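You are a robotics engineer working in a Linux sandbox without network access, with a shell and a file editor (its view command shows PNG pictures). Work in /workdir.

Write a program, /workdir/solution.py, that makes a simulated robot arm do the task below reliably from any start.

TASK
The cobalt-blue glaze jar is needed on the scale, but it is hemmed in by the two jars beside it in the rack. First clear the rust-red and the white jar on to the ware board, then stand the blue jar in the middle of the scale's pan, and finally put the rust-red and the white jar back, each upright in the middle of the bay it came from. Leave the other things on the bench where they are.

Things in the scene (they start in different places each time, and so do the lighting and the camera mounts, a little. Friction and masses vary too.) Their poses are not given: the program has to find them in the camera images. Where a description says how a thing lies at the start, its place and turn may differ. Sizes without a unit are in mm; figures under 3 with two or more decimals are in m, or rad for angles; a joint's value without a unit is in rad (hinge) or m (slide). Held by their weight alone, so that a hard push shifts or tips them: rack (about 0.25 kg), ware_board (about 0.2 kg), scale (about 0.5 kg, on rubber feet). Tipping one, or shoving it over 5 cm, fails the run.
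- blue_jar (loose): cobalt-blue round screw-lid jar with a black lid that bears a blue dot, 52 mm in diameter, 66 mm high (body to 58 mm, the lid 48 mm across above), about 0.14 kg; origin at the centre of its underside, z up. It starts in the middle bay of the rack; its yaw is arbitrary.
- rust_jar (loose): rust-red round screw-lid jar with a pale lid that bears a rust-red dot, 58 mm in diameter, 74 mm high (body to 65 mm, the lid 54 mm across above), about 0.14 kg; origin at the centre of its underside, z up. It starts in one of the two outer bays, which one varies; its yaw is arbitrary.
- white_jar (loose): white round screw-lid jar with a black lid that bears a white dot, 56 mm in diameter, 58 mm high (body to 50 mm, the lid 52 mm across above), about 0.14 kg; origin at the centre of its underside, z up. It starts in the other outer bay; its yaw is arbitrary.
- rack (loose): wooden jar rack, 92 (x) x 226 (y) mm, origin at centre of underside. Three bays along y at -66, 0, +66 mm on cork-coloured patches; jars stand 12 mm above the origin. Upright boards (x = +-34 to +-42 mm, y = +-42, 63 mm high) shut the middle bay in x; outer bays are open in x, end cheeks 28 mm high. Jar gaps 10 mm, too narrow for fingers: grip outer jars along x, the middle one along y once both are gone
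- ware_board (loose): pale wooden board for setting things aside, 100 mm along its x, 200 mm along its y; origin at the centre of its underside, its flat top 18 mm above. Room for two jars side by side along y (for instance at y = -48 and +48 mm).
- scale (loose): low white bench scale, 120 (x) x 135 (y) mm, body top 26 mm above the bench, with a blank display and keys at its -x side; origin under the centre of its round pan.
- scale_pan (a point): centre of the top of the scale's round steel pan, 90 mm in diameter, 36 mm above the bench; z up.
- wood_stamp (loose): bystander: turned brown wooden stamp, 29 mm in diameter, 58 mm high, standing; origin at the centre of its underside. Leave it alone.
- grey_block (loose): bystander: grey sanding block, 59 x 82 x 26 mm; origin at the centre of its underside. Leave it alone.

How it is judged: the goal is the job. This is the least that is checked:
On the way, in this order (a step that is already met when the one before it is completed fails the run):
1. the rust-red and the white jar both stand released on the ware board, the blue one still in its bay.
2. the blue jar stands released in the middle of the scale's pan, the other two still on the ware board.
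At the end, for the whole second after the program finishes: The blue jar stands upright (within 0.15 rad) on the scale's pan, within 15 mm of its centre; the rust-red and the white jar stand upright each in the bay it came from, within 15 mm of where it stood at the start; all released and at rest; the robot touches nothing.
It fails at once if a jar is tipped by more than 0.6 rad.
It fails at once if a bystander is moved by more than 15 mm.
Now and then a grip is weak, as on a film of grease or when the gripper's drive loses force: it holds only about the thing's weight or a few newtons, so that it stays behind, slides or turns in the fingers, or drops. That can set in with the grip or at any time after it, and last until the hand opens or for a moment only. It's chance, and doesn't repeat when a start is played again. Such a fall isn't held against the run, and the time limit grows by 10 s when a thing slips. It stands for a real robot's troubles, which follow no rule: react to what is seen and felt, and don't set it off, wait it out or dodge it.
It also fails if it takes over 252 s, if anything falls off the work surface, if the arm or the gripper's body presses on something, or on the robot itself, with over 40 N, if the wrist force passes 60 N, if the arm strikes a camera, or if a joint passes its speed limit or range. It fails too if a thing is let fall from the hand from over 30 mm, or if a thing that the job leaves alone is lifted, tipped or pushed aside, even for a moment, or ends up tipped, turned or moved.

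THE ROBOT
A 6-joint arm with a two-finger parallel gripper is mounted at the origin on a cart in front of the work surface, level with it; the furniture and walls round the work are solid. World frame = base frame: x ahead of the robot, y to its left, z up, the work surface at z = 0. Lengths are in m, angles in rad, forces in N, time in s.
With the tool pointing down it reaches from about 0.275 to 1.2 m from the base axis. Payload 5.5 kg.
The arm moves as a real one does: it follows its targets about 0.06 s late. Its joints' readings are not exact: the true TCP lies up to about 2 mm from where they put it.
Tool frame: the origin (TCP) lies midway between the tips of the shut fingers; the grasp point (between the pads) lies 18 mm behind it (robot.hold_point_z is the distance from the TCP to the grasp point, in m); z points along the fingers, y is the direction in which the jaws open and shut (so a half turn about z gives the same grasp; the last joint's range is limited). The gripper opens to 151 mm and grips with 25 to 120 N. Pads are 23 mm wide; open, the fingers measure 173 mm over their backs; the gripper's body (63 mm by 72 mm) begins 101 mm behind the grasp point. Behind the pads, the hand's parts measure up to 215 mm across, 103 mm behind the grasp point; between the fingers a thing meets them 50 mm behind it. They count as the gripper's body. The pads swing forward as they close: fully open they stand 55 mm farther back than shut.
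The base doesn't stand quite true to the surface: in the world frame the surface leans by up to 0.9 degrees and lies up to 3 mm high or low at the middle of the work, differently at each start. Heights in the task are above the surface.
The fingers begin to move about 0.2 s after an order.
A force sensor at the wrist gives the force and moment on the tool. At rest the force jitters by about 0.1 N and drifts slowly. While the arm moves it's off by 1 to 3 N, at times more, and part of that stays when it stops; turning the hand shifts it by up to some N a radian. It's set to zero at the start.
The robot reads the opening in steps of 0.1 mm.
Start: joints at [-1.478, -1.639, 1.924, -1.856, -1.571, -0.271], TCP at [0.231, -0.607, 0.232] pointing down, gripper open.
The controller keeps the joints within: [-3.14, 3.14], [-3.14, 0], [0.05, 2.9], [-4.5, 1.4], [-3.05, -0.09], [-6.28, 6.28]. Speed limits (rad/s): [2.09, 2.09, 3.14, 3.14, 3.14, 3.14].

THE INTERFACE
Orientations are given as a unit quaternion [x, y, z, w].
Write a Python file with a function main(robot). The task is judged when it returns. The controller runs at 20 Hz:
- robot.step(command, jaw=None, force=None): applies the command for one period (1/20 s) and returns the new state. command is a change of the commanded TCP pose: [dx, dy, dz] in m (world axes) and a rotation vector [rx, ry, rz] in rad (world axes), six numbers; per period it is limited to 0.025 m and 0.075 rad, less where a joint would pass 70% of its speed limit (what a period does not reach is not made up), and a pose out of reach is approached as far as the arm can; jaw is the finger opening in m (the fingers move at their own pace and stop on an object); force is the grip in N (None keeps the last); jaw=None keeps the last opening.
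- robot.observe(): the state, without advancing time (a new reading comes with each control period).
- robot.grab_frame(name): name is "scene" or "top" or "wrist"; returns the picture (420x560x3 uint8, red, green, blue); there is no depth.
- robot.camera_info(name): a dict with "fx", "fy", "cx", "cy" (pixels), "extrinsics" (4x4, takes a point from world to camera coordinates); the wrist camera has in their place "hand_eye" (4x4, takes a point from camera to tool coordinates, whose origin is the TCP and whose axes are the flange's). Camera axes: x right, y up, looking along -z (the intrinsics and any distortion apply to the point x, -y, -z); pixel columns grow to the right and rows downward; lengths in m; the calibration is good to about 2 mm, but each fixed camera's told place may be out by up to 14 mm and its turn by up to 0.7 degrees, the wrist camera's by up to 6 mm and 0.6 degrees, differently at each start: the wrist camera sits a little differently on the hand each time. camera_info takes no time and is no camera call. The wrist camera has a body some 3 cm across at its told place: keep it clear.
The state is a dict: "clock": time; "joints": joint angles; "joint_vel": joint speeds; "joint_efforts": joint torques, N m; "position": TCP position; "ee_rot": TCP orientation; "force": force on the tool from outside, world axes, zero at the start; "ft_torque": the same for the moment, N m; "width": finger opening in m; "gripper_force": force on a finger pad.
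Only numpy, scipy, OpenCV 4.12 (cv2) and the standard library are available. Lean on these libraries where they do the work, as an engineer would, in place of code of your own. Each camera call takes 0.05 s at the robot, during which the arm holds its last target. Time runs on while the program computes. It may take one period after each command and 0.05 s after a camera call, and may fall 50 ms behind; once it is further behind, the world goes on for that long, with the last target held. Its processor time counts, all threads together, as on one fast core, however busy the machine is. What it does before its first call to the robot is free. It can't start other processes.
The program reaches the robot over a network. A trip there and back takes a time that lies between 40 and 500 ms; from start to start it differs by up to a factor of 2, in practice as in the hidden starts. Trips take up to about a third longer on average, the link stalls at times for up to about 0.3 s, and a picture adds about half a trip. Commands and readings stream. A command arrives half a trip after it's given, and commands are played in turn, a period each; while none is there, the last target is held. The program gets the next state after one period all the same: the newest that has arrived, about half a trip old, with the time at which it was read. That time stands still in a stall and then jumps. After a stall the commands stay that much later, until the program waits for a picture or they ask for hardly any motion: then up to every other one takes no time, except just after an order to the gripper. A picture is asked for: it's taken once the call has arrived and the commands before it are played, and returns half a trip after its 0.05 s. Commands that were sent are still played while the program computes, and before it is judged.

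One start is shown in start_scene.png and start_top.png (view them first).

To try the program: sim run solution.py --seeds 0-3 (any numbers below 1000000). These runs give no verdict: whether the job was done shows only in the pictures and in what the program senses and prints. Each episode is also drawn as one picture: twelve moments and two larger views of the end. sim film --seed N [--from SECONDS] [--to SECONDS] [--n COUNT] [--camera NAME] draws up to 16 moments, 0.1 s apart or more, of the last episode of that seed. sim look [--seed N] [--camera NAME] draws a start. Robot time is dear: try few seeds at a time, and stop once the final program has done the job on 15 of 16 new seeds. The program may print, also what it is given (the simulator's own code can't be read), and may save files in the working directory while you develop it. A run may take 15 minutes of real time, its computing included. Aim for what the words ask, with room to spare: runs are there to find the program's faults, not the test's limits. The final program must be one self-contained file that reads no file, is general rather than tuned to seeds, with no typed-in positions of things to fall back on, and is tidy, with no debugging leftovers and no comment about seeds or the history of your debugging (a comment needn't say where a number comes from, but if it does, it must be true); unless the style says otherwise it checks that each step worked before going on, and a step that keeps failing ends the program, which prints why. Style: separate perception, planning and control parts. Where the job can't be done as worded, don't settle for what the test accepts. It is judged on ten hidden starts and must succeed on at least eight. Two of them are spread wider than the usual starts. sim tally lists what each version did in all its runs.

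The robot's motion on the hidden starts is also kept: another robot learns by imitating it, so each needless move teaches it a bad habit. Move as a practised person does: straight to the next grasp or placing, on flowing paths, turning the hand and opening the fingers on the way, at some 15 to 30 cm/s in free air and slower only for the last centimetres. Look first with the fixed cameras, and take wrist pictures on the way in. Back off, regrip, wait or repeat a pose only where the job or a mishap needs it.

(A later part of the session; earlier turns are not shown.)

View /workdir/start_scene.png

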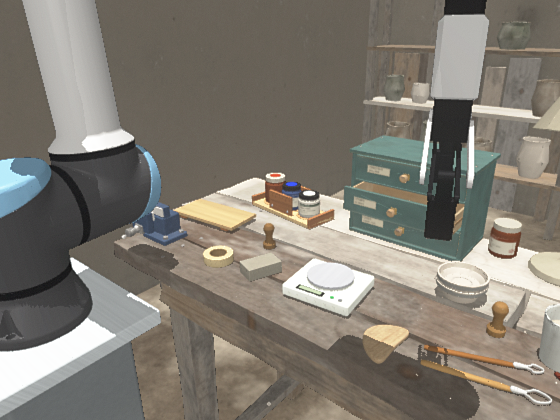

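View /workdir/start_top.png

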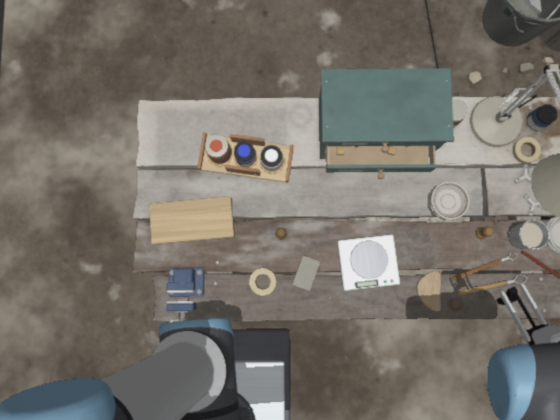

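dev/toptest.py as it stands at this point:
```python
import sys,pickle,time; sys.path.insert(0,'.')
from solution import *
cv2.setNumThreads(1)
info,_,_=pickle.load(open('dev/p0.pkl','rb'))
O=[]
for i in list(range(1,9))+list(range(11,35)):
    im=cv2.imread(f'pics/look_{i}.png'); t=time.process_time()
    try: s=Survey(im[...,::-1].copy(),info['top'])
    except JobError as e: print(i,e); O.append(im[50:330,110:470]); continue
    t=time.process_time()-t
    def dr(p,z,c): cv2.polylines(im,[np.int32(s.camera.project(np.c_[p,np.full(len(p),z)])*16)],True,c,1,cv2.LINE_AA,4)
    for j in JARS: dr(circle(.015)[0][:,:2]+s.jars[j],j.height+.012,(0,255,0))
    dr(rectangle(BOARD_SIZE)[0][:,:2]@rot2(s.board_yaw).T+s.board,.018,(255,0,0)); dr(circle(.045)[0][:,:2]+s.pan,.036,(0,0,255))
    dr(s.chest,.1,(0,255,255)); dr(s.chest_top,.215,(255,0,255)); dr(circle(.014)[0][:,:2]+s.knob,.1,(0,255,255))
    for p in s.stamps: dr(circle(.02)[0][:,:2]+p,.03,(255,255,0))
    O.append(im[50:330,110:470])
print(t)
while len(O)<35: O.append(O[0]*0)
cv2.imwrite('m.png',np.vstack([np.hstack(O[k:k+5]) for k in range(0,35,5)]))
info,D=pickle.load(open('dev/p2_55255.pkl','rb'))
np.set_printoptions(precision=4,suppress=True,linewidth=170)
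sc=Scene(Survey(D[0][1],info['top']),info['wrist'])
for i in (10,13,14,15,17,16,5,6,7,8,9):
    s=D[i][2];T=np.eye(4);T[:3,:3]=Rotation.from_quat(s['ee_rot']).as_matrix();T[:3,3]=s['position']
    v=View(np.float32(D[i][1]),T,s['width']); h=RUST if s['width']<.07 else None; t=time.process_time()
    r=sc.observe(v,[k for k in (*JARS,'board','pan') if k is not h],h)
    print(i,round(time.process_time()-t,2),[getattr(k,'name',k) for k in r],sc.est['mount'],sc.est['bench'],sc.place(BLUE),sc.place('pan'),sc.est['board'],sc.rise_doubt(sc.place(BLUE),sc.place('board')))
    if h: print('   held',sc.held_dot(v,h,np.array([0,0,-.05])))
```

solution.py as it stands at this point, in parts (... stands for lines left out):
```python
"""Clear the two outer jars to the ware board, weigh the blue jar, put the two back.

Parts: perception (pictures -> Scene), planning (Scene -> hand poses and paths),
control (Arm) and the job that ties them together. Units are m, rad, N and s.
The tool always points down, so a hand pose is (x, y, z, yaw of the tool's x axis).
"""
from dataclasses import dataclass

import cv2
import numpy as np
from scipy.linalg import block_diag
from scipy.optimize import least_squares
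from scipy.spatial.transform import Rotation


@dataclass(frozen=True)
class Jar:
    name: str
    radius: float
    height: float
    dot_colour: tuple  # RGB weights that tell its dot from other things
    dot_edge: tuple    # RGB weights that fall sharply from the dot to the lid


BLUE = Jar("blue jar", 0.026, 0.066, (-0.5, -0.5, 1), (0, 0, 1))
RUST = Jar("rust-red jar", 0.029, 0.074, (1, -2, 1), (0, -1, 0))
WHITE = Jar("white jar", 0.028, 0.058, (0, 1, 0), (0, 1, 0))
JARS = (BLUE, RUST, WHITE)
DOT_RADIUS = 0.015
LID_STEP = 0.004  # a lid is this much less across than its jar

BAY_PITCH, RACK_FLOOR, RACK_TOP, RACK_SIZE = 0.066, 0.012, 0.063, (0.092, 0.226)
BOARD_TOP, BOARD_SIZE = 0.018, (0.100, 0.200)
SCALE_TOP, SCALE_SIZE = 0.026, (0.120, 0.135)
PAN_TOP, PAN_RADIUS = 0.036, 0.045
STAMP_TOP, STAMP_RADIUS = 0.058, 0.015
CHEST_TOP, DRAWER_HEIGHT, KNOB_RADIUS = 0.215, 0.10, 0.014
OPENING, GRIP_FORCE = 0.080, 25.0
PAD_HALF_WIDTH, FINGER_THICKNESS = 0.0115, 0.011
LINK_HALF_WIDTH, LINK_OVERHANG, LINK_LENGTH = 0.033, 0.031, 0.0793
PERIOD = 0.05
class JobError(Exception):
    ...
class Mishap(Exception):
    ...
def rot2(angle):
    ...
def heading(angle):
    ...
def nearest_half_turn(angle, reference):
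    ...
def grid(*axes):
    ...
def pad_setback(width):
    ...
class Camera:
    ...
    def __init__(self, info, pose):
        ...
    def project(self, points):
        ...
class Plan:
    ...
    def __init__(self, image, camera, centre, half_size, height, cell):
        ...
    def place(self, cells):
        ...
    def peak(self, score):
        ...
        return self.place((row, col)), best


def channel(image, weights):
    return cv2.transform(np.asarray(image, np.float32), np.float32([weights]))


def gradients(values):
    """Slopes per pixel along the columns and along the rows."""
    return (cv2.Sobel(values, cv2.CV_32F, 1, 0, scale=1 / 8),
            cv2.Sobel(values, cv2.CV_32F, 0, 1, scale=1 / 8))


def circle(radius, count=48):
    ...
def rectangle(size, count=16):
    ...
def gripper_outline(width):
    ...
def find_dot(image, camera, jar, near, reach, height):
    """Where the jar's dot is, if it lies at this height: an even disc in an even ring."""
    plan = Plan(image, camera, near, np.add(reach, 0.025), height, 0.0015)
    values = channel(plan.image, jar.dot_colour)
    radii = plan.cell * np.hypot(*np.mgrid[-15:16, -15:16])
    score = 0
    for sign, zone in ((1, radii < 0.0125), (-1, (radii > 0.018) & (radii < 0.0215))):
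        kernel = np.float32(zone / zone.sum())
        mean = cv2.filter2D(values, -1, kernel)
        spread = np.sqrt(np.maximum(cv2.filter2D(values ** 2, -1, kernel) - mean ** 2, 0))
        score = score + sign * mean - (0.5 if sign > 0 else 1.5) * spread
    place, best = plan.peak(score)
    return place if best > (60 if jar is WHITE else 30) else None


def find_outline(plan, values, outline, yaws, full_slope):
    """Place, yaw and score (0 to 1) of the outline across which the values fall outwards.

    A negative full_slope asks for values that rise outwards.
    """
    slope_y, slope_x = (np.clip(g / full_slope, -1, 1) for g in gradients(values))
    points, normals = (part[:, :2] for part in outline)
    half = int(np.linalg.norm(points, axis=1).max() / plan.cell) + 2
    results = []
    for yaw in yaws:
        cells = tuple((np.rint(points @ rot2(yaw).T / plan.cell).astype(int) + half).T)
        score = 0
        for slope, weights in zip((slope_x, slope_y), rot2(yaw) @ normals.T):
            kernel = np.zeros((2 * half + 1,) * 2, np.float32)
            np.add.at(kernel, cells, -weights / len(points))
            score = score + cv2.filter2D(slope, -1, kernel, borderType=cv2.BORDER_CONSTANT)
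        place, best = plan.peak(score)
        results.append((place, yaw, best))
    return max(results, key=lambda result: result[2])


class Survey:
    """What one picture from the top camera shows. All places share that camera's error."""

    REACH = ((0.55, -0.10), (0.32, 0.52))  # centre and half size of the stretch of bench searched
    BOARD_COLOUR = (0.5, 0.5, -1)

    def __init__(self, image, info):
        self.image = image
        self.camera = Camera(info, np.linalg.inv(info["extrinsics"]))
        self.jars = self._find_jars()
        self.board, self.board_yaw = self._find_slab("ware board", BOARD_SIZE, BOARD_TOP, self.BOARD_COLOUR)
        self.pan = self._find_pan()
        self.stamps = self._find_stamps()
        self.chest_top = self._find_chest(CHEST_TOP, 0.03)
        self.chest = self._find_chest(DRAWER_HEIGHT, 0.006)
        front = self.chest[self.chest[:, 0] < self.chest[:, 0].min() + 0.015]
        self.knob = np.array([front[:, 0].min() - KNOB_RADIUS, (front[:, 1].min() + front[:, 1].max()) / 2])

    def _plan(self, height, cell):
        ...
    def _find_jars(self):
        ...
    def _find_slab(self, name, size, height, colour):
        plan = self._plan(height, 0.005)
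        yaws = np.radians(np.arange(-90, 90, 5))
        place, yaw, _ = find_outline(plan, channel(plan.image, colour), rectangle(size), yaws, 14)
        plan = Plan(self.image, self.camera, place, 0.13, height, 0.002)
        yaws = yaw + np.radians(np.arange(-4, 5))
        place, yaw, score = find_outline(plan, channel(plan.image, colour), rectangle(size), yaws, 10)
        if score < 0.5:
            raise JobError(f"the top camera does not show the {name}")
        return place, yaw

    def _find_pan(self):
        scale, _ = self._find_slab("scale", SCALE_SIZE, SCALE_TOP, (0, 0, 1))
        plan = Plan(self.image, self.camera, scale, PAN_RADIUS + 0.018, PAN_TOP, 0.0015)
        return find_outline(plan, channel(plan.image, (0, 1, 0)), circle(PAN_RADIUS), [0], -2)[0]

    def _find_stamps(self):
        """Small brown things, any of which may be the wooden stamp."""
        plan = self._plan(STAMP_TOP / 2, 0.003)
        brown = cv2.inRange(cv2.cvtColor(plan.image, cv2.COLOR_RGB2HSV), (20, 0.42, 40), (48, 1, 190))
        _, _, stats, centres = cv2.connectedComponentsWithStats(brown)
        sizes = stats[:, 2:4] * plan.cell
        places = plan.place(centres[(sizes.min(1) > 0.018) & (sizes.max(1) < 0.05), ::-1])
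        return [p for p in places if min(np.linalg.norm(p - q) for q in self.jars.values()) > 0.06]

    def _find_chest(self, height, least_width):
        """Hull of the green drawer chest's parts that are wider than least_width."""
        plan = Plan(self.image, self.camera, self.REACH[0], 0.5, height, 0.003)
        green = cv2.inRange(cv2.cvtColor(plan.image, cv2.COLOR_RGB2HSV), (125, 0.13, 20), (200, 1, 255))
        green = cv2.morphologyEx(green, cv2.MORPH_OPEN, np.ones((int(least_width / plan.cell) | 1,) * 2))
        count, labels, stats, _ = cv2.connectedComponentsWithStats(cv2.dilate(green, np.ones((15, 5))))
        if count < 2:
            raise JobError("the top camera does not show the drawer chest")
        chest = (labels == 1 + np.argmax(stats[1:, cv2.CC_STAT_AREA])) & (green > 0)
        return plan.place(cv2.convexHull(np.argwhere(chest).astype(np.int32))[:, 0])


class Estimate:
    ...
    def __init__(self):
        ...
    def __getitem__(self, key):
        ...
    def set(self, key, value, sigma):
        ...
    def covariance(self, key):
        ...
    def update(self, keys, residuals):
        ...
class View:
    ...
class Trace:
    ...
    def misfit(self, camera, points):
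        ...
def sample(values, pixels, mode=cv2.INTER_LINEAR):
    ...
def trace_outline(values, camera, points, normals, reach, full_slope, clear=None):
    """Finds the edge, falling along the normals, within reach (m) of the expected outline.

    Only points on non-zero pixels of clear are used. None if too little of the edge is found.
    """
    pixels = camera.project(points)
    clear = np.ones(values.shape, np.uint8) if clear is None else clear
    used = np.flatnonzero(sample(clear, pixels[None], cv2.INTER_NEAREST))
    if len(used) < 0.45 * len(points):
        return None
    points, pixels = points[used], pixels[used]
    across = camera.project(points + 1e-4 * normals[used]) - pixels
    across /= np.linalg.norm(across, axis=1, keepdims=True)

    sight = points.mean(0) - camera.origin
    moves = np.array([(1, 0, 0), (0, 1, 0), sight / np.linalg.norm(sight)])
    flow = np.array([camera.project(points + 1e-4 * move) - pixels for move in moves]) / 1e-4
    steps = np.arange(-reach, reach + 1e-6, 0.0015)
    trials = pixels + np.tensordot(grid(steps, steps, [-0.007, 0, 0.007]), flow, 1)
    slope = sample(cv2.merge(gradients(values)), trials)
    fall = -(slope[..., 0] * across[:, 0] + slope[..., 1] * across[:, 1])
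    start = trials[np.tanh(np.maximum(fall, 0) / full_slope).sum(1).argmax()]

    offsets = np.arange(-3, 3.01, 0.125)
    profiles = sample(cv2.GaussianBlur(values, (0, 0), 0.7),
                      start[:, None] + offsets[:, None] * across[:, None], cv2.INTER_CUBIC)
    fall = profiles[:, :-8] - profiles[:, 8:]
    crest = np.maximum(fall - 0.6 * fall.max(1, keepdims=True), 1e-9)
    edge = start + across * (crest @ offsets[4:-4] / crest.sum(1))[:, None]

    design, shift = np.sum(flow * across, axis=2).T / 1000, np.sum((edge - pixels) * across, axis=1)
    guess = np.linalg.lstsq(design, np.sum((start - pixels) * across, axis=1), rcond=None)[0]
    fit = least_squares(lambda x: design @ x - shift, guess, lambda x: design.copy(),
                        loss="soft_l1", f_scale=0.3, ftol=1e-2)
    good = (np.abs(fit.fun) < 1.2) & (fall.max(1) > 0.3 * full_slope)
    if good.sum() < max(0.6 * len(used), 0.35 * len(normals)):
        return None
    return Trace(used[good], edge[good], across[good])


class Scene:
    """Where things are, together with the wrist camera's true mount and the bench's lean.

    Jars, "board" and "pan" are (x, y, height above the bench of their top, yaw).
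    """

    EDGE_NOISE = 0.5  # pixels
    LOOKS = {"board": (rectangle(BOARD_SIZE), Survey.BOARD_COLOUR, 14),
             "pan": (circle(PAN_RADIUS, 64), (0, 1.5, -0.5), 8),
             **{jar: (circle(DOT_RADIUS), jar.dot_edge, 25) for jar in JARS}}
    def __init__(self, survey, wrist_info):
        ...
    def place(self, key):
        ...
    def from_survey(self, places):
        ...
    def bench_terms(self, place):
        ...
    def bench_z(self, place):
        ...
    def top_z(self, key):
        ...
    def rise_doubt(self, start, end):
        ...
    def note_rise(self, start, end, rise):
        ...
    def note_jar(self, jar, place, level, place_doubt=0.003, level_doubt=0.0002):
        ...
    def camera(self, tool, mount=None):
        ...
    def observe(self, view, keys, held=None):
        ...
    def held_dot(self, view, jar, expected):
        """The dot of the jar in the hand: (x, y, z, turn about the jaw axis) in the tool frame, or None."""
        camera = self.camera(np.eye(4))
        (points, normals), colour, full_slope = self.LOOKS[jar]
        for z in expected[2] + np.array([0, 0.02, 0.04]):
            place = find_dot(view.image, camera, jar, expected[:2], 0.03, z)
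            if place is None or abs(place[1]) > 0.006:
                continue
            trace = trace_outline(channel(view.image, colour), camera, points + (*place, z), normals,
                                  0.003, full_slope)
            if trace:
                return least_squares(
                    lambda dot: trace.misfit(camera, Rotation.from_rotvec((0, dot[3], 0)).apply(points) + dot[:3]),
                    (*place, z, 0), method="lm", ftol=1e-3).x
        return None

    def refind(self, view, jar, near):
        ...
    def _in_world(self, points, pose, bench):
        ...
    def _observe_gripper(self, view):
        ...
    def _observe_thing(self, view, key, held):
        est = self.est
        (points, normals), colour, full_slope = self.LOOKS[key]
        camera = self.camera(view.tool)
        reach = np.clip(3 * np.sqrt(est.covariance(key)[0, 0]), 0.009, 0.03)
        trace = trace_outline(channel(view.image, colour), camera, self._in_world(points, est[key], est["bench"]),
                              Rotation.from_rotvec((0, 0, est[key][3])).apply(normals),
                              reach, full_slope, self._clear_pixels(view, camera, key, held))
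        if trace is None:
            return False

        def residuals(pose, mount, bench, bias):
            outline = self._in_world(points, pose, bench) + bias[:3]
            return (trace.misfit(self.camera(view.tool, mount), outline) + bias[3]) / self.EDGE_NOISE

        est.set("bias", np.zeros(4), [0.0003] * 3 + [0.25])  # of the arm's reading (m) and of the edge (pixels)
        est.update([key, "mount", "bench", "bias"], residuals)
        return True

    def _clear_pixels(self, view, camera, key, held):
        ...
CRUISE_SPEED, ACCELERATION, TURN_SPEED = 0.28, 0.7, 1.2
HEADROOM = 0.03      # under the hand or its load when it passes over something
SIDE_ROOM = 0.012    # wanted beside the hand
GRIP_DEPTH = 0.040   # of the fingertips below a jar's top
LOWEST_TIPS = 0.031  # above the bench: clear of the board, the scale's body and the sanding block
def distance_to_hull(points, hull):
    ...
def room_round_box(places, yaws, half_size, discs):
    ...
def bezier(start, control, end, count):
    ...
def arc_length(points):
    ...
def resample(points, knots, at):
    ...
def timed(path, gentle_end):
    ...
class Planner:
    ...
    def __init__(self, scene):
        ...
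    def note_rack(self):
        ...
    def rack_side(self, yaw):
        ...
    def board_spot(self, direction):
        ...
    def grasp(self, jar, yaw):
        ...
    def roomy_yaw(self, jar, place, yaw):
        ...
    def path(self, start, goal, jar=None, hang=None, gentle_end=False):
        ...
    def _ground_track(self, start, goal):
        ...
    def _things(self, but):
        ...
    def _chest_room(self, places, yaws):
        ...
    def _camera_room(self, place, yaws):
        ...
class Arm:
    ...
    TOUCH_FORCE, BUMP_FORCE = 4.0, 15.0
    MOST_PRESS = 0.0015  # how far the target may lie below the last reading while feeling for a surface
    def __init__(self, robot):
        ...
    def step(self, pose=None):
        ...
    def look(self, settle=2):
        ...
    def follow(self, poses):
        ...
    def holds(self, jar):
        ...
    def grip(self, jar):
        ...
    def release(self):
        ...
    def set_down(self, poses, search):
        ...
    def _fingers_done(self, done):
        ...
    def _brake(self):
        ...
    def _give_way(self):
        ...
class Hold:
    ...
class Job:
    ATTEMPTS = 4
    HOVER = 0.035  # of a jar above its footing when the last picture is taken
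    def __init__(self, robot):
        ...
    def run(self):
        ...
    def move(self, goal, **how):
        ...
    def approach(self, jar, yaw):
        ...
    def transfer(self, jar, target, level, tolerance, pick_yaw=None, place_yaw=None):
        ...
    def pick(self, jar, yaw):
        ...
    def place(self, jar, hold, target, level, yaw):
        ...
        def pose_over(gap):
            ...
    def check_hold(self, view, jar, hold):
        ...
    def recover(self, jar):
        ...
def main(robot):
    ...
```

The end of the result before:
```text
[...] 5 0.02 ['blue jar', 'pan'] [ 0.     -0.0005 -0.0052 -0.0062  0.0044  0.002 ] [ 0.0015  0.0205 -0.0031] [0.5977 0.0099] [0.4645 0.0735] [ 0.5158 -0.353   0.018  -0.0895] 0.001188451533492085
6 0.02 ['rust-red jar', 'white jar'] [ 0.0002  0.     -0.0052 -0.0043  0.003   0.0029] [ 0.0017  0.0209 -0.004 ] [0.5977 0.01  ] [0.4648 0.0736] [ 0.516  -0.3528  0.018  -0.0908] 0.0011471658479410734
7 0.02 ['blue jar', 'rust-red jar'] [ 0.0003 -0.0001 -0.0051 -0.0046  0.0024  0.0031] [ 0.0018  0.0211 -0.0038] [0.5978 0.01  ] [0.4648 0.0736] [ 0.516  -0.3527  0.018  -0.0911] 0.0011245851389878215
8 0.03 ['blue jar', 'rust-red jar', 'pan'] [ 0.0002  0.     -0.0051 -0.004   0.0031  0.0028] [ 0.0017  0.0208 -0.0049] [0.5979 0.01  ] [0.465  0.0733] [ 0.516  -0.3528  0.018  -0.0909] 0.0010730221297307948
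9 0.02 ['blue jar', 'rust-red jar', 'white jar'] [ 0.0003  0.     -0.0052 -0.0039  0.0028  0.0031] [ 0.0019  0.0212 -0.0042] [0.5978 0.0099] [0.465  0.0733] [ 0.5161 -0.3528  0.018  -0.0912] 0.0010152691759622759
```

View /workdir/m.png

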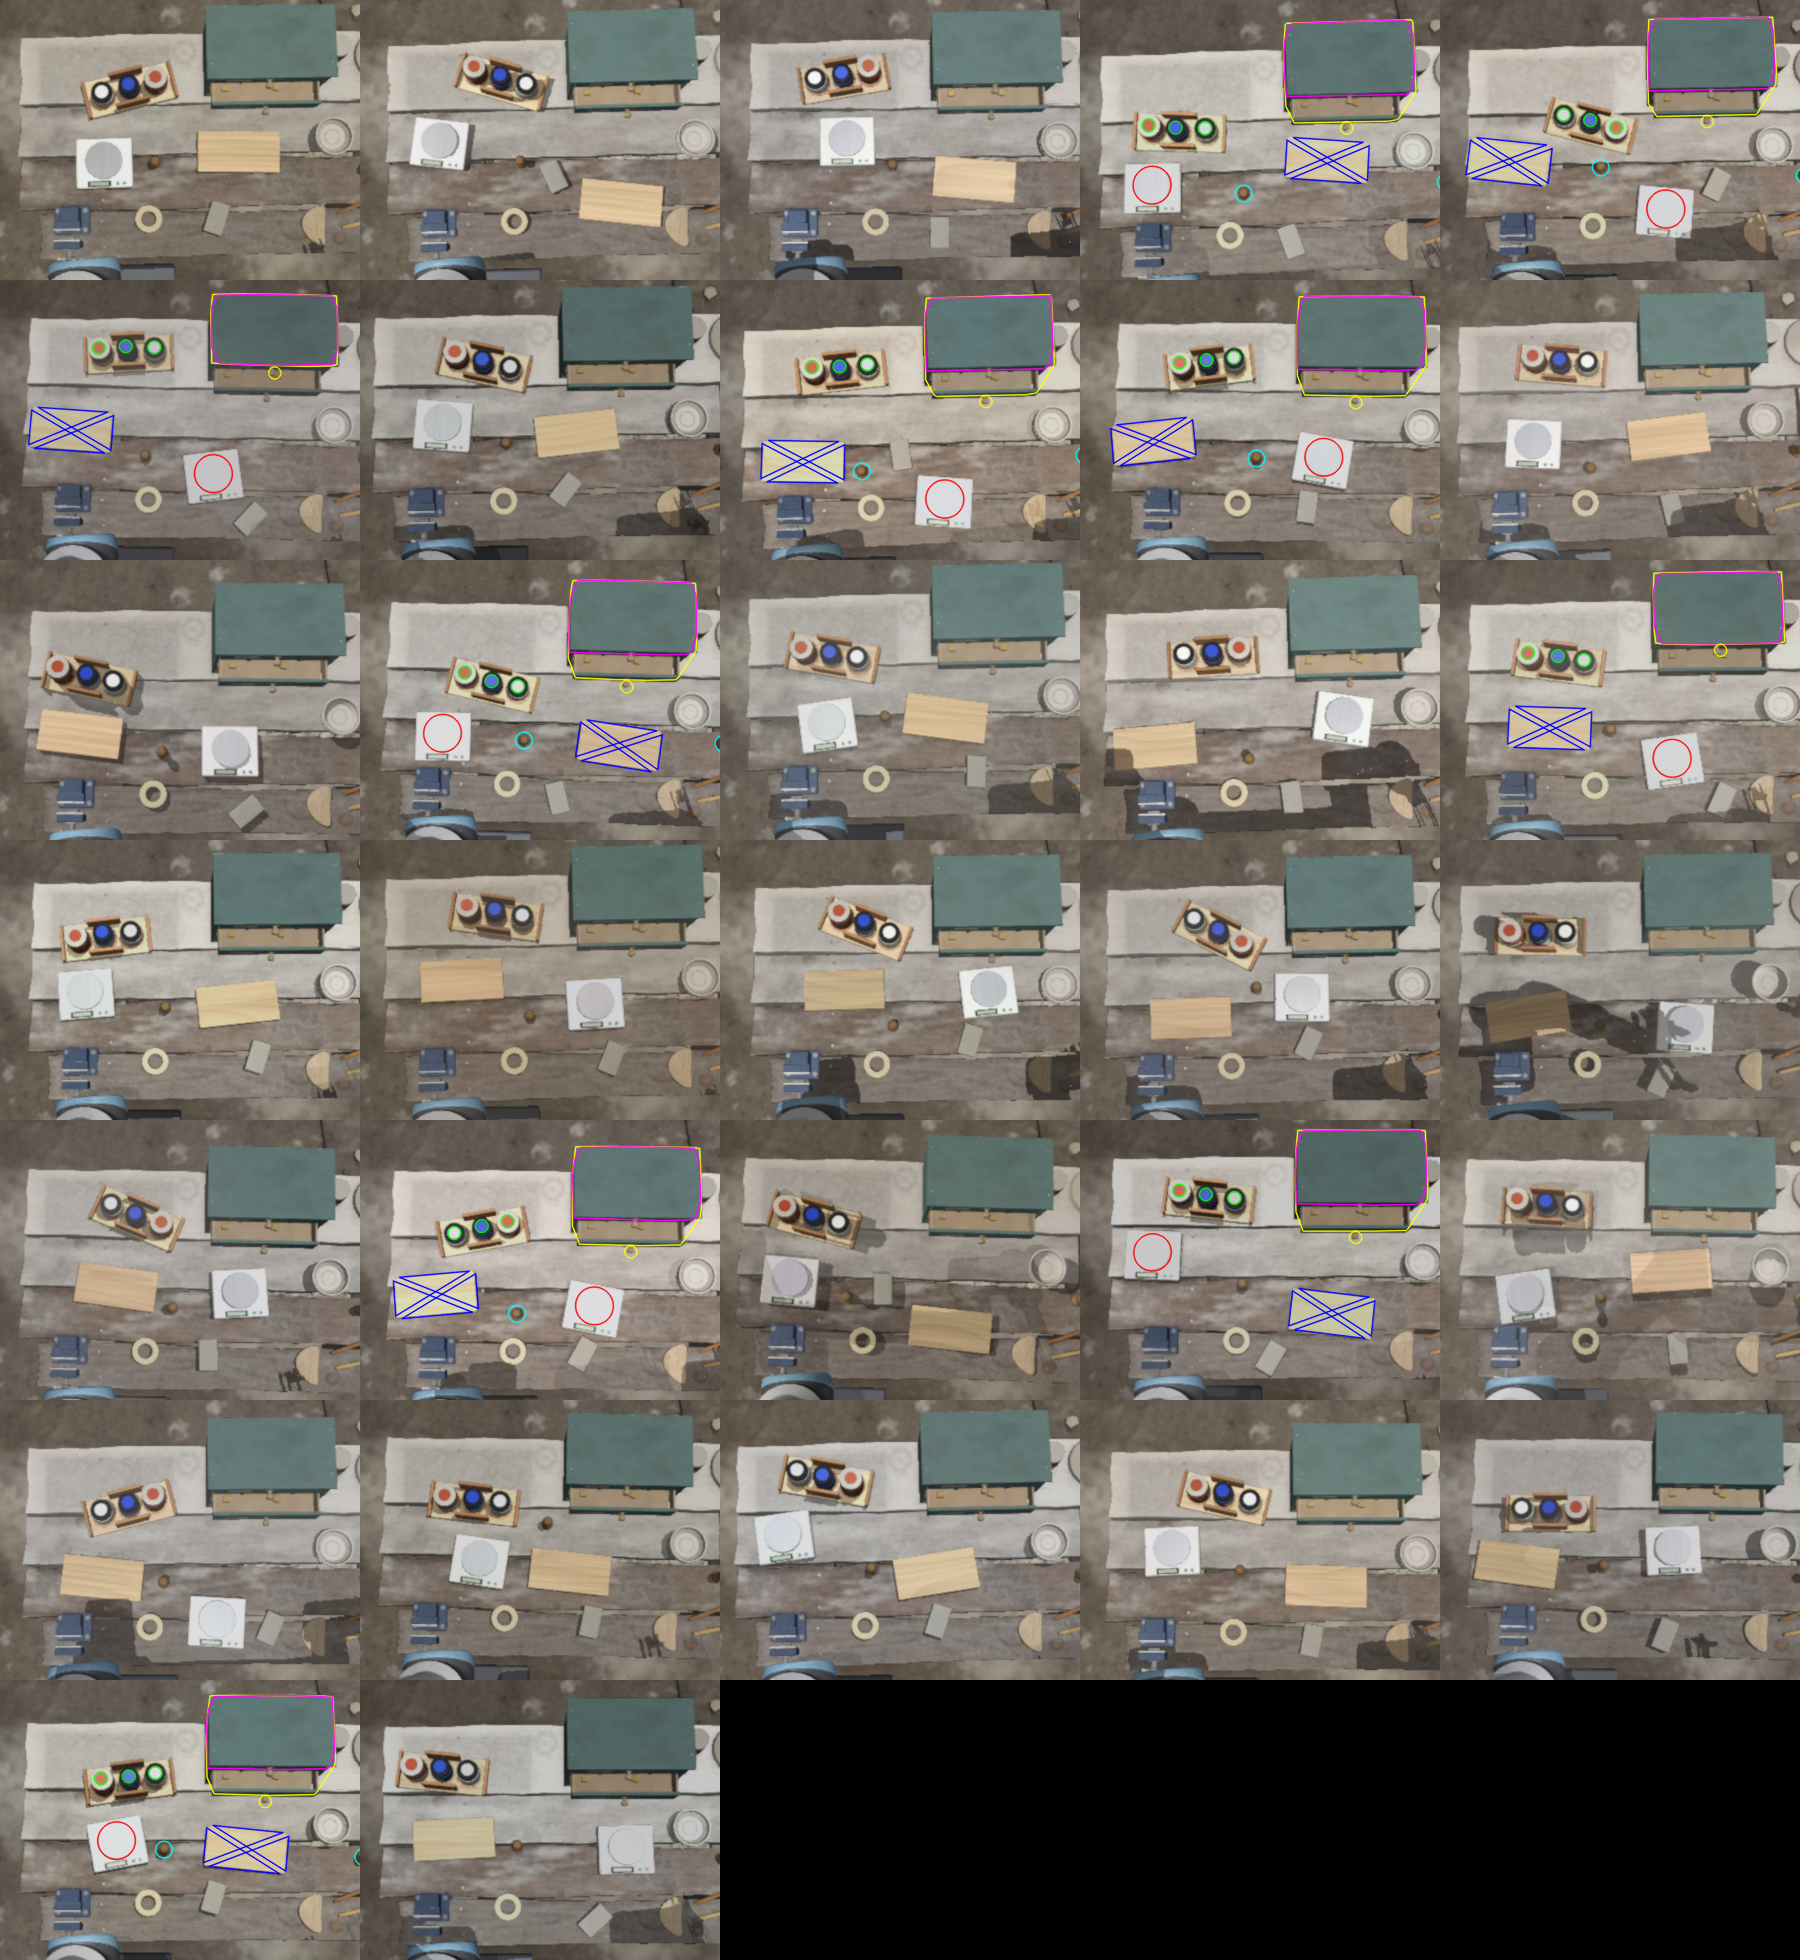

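```bash
cd /workdir; python3 - <<'E'
s=open('solution.py').read()
def rep(a,b):
    global s
    assert s.count(a)==1,(s.count(a),a); s=s.replace(a,b)
rep("    dot_colour: tuple  # RGB weights that tell its dot from other things","    dot_colour: tuple  # sets of RGB weights that are all high on its dot")
rep("(-0.5, -0.5, 1), (0, 0, 1))","((-1, 0, 1), (0, -1, 1)), (0, 0, 1))")
rep("(1, -2, 1), (0, -1, 0))","((1, -2, 1), (1, 0, -1)), (0, -1, 0))")
rep("0.058, (0, 1, 0), (0, 1, 0))","0.058, ((1, 0, 0), (0, 0, 1)), (0, 1, 0))")
rep("values = channel(plan.image, jar.dot_colour)","values = np.min([channel(plan.image, weights) for weights in jar.dot_colour], axis=0)")
rep('''def gradients(values):''','''def yellowness(image):
    """High on bare wood, in light and shade alike."""
    return 200 * channel(image, (0.5, 0.5, -1)) / (channel(image, (0.5, 0.5, 0)) + 25)


def whiteness(image):
    """On a log scale, so that an edge is as steep in the shade as in the light."""
    return 180 * cv2.log(channel(image, (0, 0, 1)) + 25)


def gradients(values):''')
rep('''    BOARD_COLOUR = (0.5, 0.5, -1)\n''','')
rep("self.BOARD_COLOUR","yellowness")
rep('SCALE_TOP, (0, 0, 1))','SCALE_TOP, whiteness)')
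s=s.replace("channel(plan.image, colour)","colour(plan.image)").replace("channel(view.image, colour)","colour(view.image)")
rep("Survey.BOARD_COLOUR","yellowness")
rep("(0, 1.5, -0.5), 8)","partial(channel, weights=(0, 1.5, -0.5)), 8)")
rep("jar.dot_edge, 25)","partial(channel, weights=jar.dot_edge), 25)")
rep("from dataclasses import dataclass\n","from dataclasses import dataclass\nfrom functools import partial\n")
a=s.index("    slope_y, slope_x = (np.clip"); b=s.index("    return max(results")
s=s[:a]+'''    points, normals = (part[:, :2] for part in outline)
    rows, cols = values.shape
    half = int(np.linalg.norm(points, axis=1).max() / plan.cell) + 2
    fall_y, fall_x = (np.pad(slope / -full_slope, half) for slope in gradients(values))
    results = []
    for yaw in yaws:
        cells = np.rint(points @ rot2(yaw).T / plan.cell).astype(int) + half
        score = np.zeros_like(values)
        for normal in np.unique(normals, axis=0):
            x, y = rot2(yaw) @ normal
            fall = np.clip(cv2.addWeighted(fall_x, x, fall_y, y, 0), -1, 1)
            for row, col in cells[(normals == normal).all(1)]:
                score += fall[row:row + rows, col:col + cols]
        place, best = plan.peak(score)
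        results.append((place, yaw, best / len(points)))
'''+s[b:]
a=s.index("        brown = cv2.inRange"); b=s.index("    def _find_chest")
s=s[:a]+'''        values = cv2.GaussianBlur(yellowness(plan.image), (0, 0), 1.5)
        radii = plan.cell * np.hypot(*np.mgrid[-9:10, -9:10])
        surround = cv2.dilate(values, np.uint8(np.abs(radii - 0.024) < 0.002))
        centres = cv2.connectedComponentsWithStats(np.uint8(values - surround > 15))[3]
        places = plan.place(centres[1:, ::-1])
        return [p for p in places if min(np.linalg.norm(p - q) for q in self.jars.values()) > 0.07]

'''+s[b:]
rep('''        green = cv2.inRange(cv2.cvtColor(plan.image, cv2.COLOR_RGB2HSV), (125, 0.13, 20), (200, 1, 255))''','''        green = np.uint8(np.minimum(channel(plan.image, (-1.06, 1, 0)), channel(plan.image, (0, 1.25, -1))) > 1)''')
rep("DRAWER_HEIGHT, 0.006)","DRAWER_HEIGHT, 0)")
rep("np.ones((15, 5))","np.ones((25, 1))")
rep("np.add(reach, 0.025), height, 0.0015)","np.add(reach, 0.025), height, 0.002)")
rep("np.mgrid[-15:16, -15:16]","np.mgrid[-11:12, -11:12]")
open('solution.py','w').write(s)
E
cat >> dev/toptest.py <<'E'
import cProfile,pstats
cProfile.run("Survey(D[0][1],info['top'])",'/tmp/p'); pstats.Stats('/tmp/p').sort_stats('tottime').print_stats(6)
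E
OMP_NUM_THREADS=1 python3 dev/toptest.py | cut -c1-200
```

View /workdir/m.png

```text
0.10889462899999947
10 0.04 ['blue jar', 'rust-red jar', 'white jar'] [ 0.0004  0.0007 -0.0054 -0.0009  0.0037  0.0022] [ 0.0031  0.0005 -0.0001] [0.5979 0.0093] [0.4668 0.0732] [ 0.5128 -0.3483  0.018  -0.1047] 0.002662
13 0.02 ['blue jar', 'white jar'] [ 0.0008  0.0001 -0.0056 -0.0032  0.0024  0.0017] [ 0.004   0.0002 -0.0004] [0.5977 0.0094] [0.4667 0.0733] [ 0.5127 -0.3482  0.018  -0.1047] 0.00257336619123979
   held [ 0.0025 -0.0001 -0.0522 -0.0083]
14 0.02 ['blue jar', 'white jar'] [ 0.0009  0.     -0.0056 -0.0037  0.002   0.0015] [ 0.0044 -0.     -0.0012] [0.5977 0.0093] [0.4667 0.0733] [ 0.5127 -0.3482  0.018  -0.1047] 0.002527770382522117
   held [ 0.0025 -0.0002 -0.0521 -0.01  ]
15 0.02 ['blue jar', 'white jar'] [ 0.001  -0.     -0.0056 -0.0038  0.0016  0.0015] [ 0.0045 -0.0003 -0.0012] [0.5977 0.0093] [0.4667 0.0733] [ 0.5127 -0.3482  0.018  -0.1047] 0.0024583993163659747
   held [ 0.0025 -0.0002 -0.0522 -0.011 ]
17 0.01 ['board'] [ 0.0009  0.0001 -0.0058 -0.004   0.0022  0.0027] [ 0.0047 -0.001  -0.0015] [0.5976 0.0093] [0.4672 0.0721] [ 0.5152 -0.3528  0.018  -0.0909] 0.001549523131470453
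16 0.03 ['blue jar', 'rust-red jar', 'white jar', 'pan'] [ 0.0008  0.0003 -0.0058 -0.0027  0.0025  0.0023] [ 0.0039  0.009  -0.0003] [0.5975 0.0093] [0.4654 0.0726] [ 0.5157 -0.3529  0.018  -0.0899] 0
5 0.02 ['blue jar', 'pan'] [ 0.0002 -0.0003 -0.0053 -0.0056  0.0036  0.0026] [ 0.0022  0.019  -0.0062] [0.5976 0.0099] [0.465  0.0737] [ 0.5151 -0.3528  0.018  -0.0906] 0.0012628622995672597
6 0.02 ['rust-red jar', 'white jar'] [ 0.0003  0.0002 -0.0052 -0.0039  0.0024  0.0034] [ 0.0024  0.0191 -0.0075] [0.5976 0.01  ] [0.4652 0.0737] [ 0.5152 -0.3526  0.018  -0.0919] 0.001218718649716213
7 0.02 ['blue jar', 'rust-red jar'] [ 0.0004  0.0001 -0.0051 -0.0041  0.002   0.0036] [ 0.0024  0.0196 -0.0074] [0.5977 0.01  ] [0.4653 0.0737] [ 0.5152 -0.3525  0.018  -0.0921] 0.0011931806197551826
8 0.02 ['blue jar', 'rust-red jar', 'pan'] [ 0.0002  0.0002 -0.0051 -0.0038  0.0028  0.0034] [ 0.0022  0.0201 -0.0083] [0.5978 0.01  ] [0.4653 0.0733] [ 0.5153 -0.3526  0.018  -0.0919] 0.0011350765948
9 0.02 ['blue jar', 'rust-red jar', 'white jar'] [ 0.0003  0.0002 -0.0052 -0.0038  0.0026  0.0037] [ 0.0024  0.02   -0.0072] [0.5978 0.0099] [0.4653 0.0733] [ 0.5153 -0.3527  0.018  -0.0921] 0.0010682
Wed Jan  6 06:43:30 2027    /tmp/p

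         15895 function calls in 0.114 seconds

   Ordered by: internal time
   List reduced from 190 to 6 due to restriction <6>

   ncalls  tottime  percall  cumtime  percall filename:lineno(function)
        5    0.043    0.009    0.064    0.013 /workdir/solution.py:173(find_outline)
       12    0.035    0.003    0.035    0.003 {filter2D}
       11    0.006    0.001    0.006    0.001 {warpPerspective}
      408    0.005    0.000    0.005    0.000 {addWeighted}
      522    0.001    0.000    0.001    0.000 {method 'reduce' of 'numpy.ufunc' objects}
```

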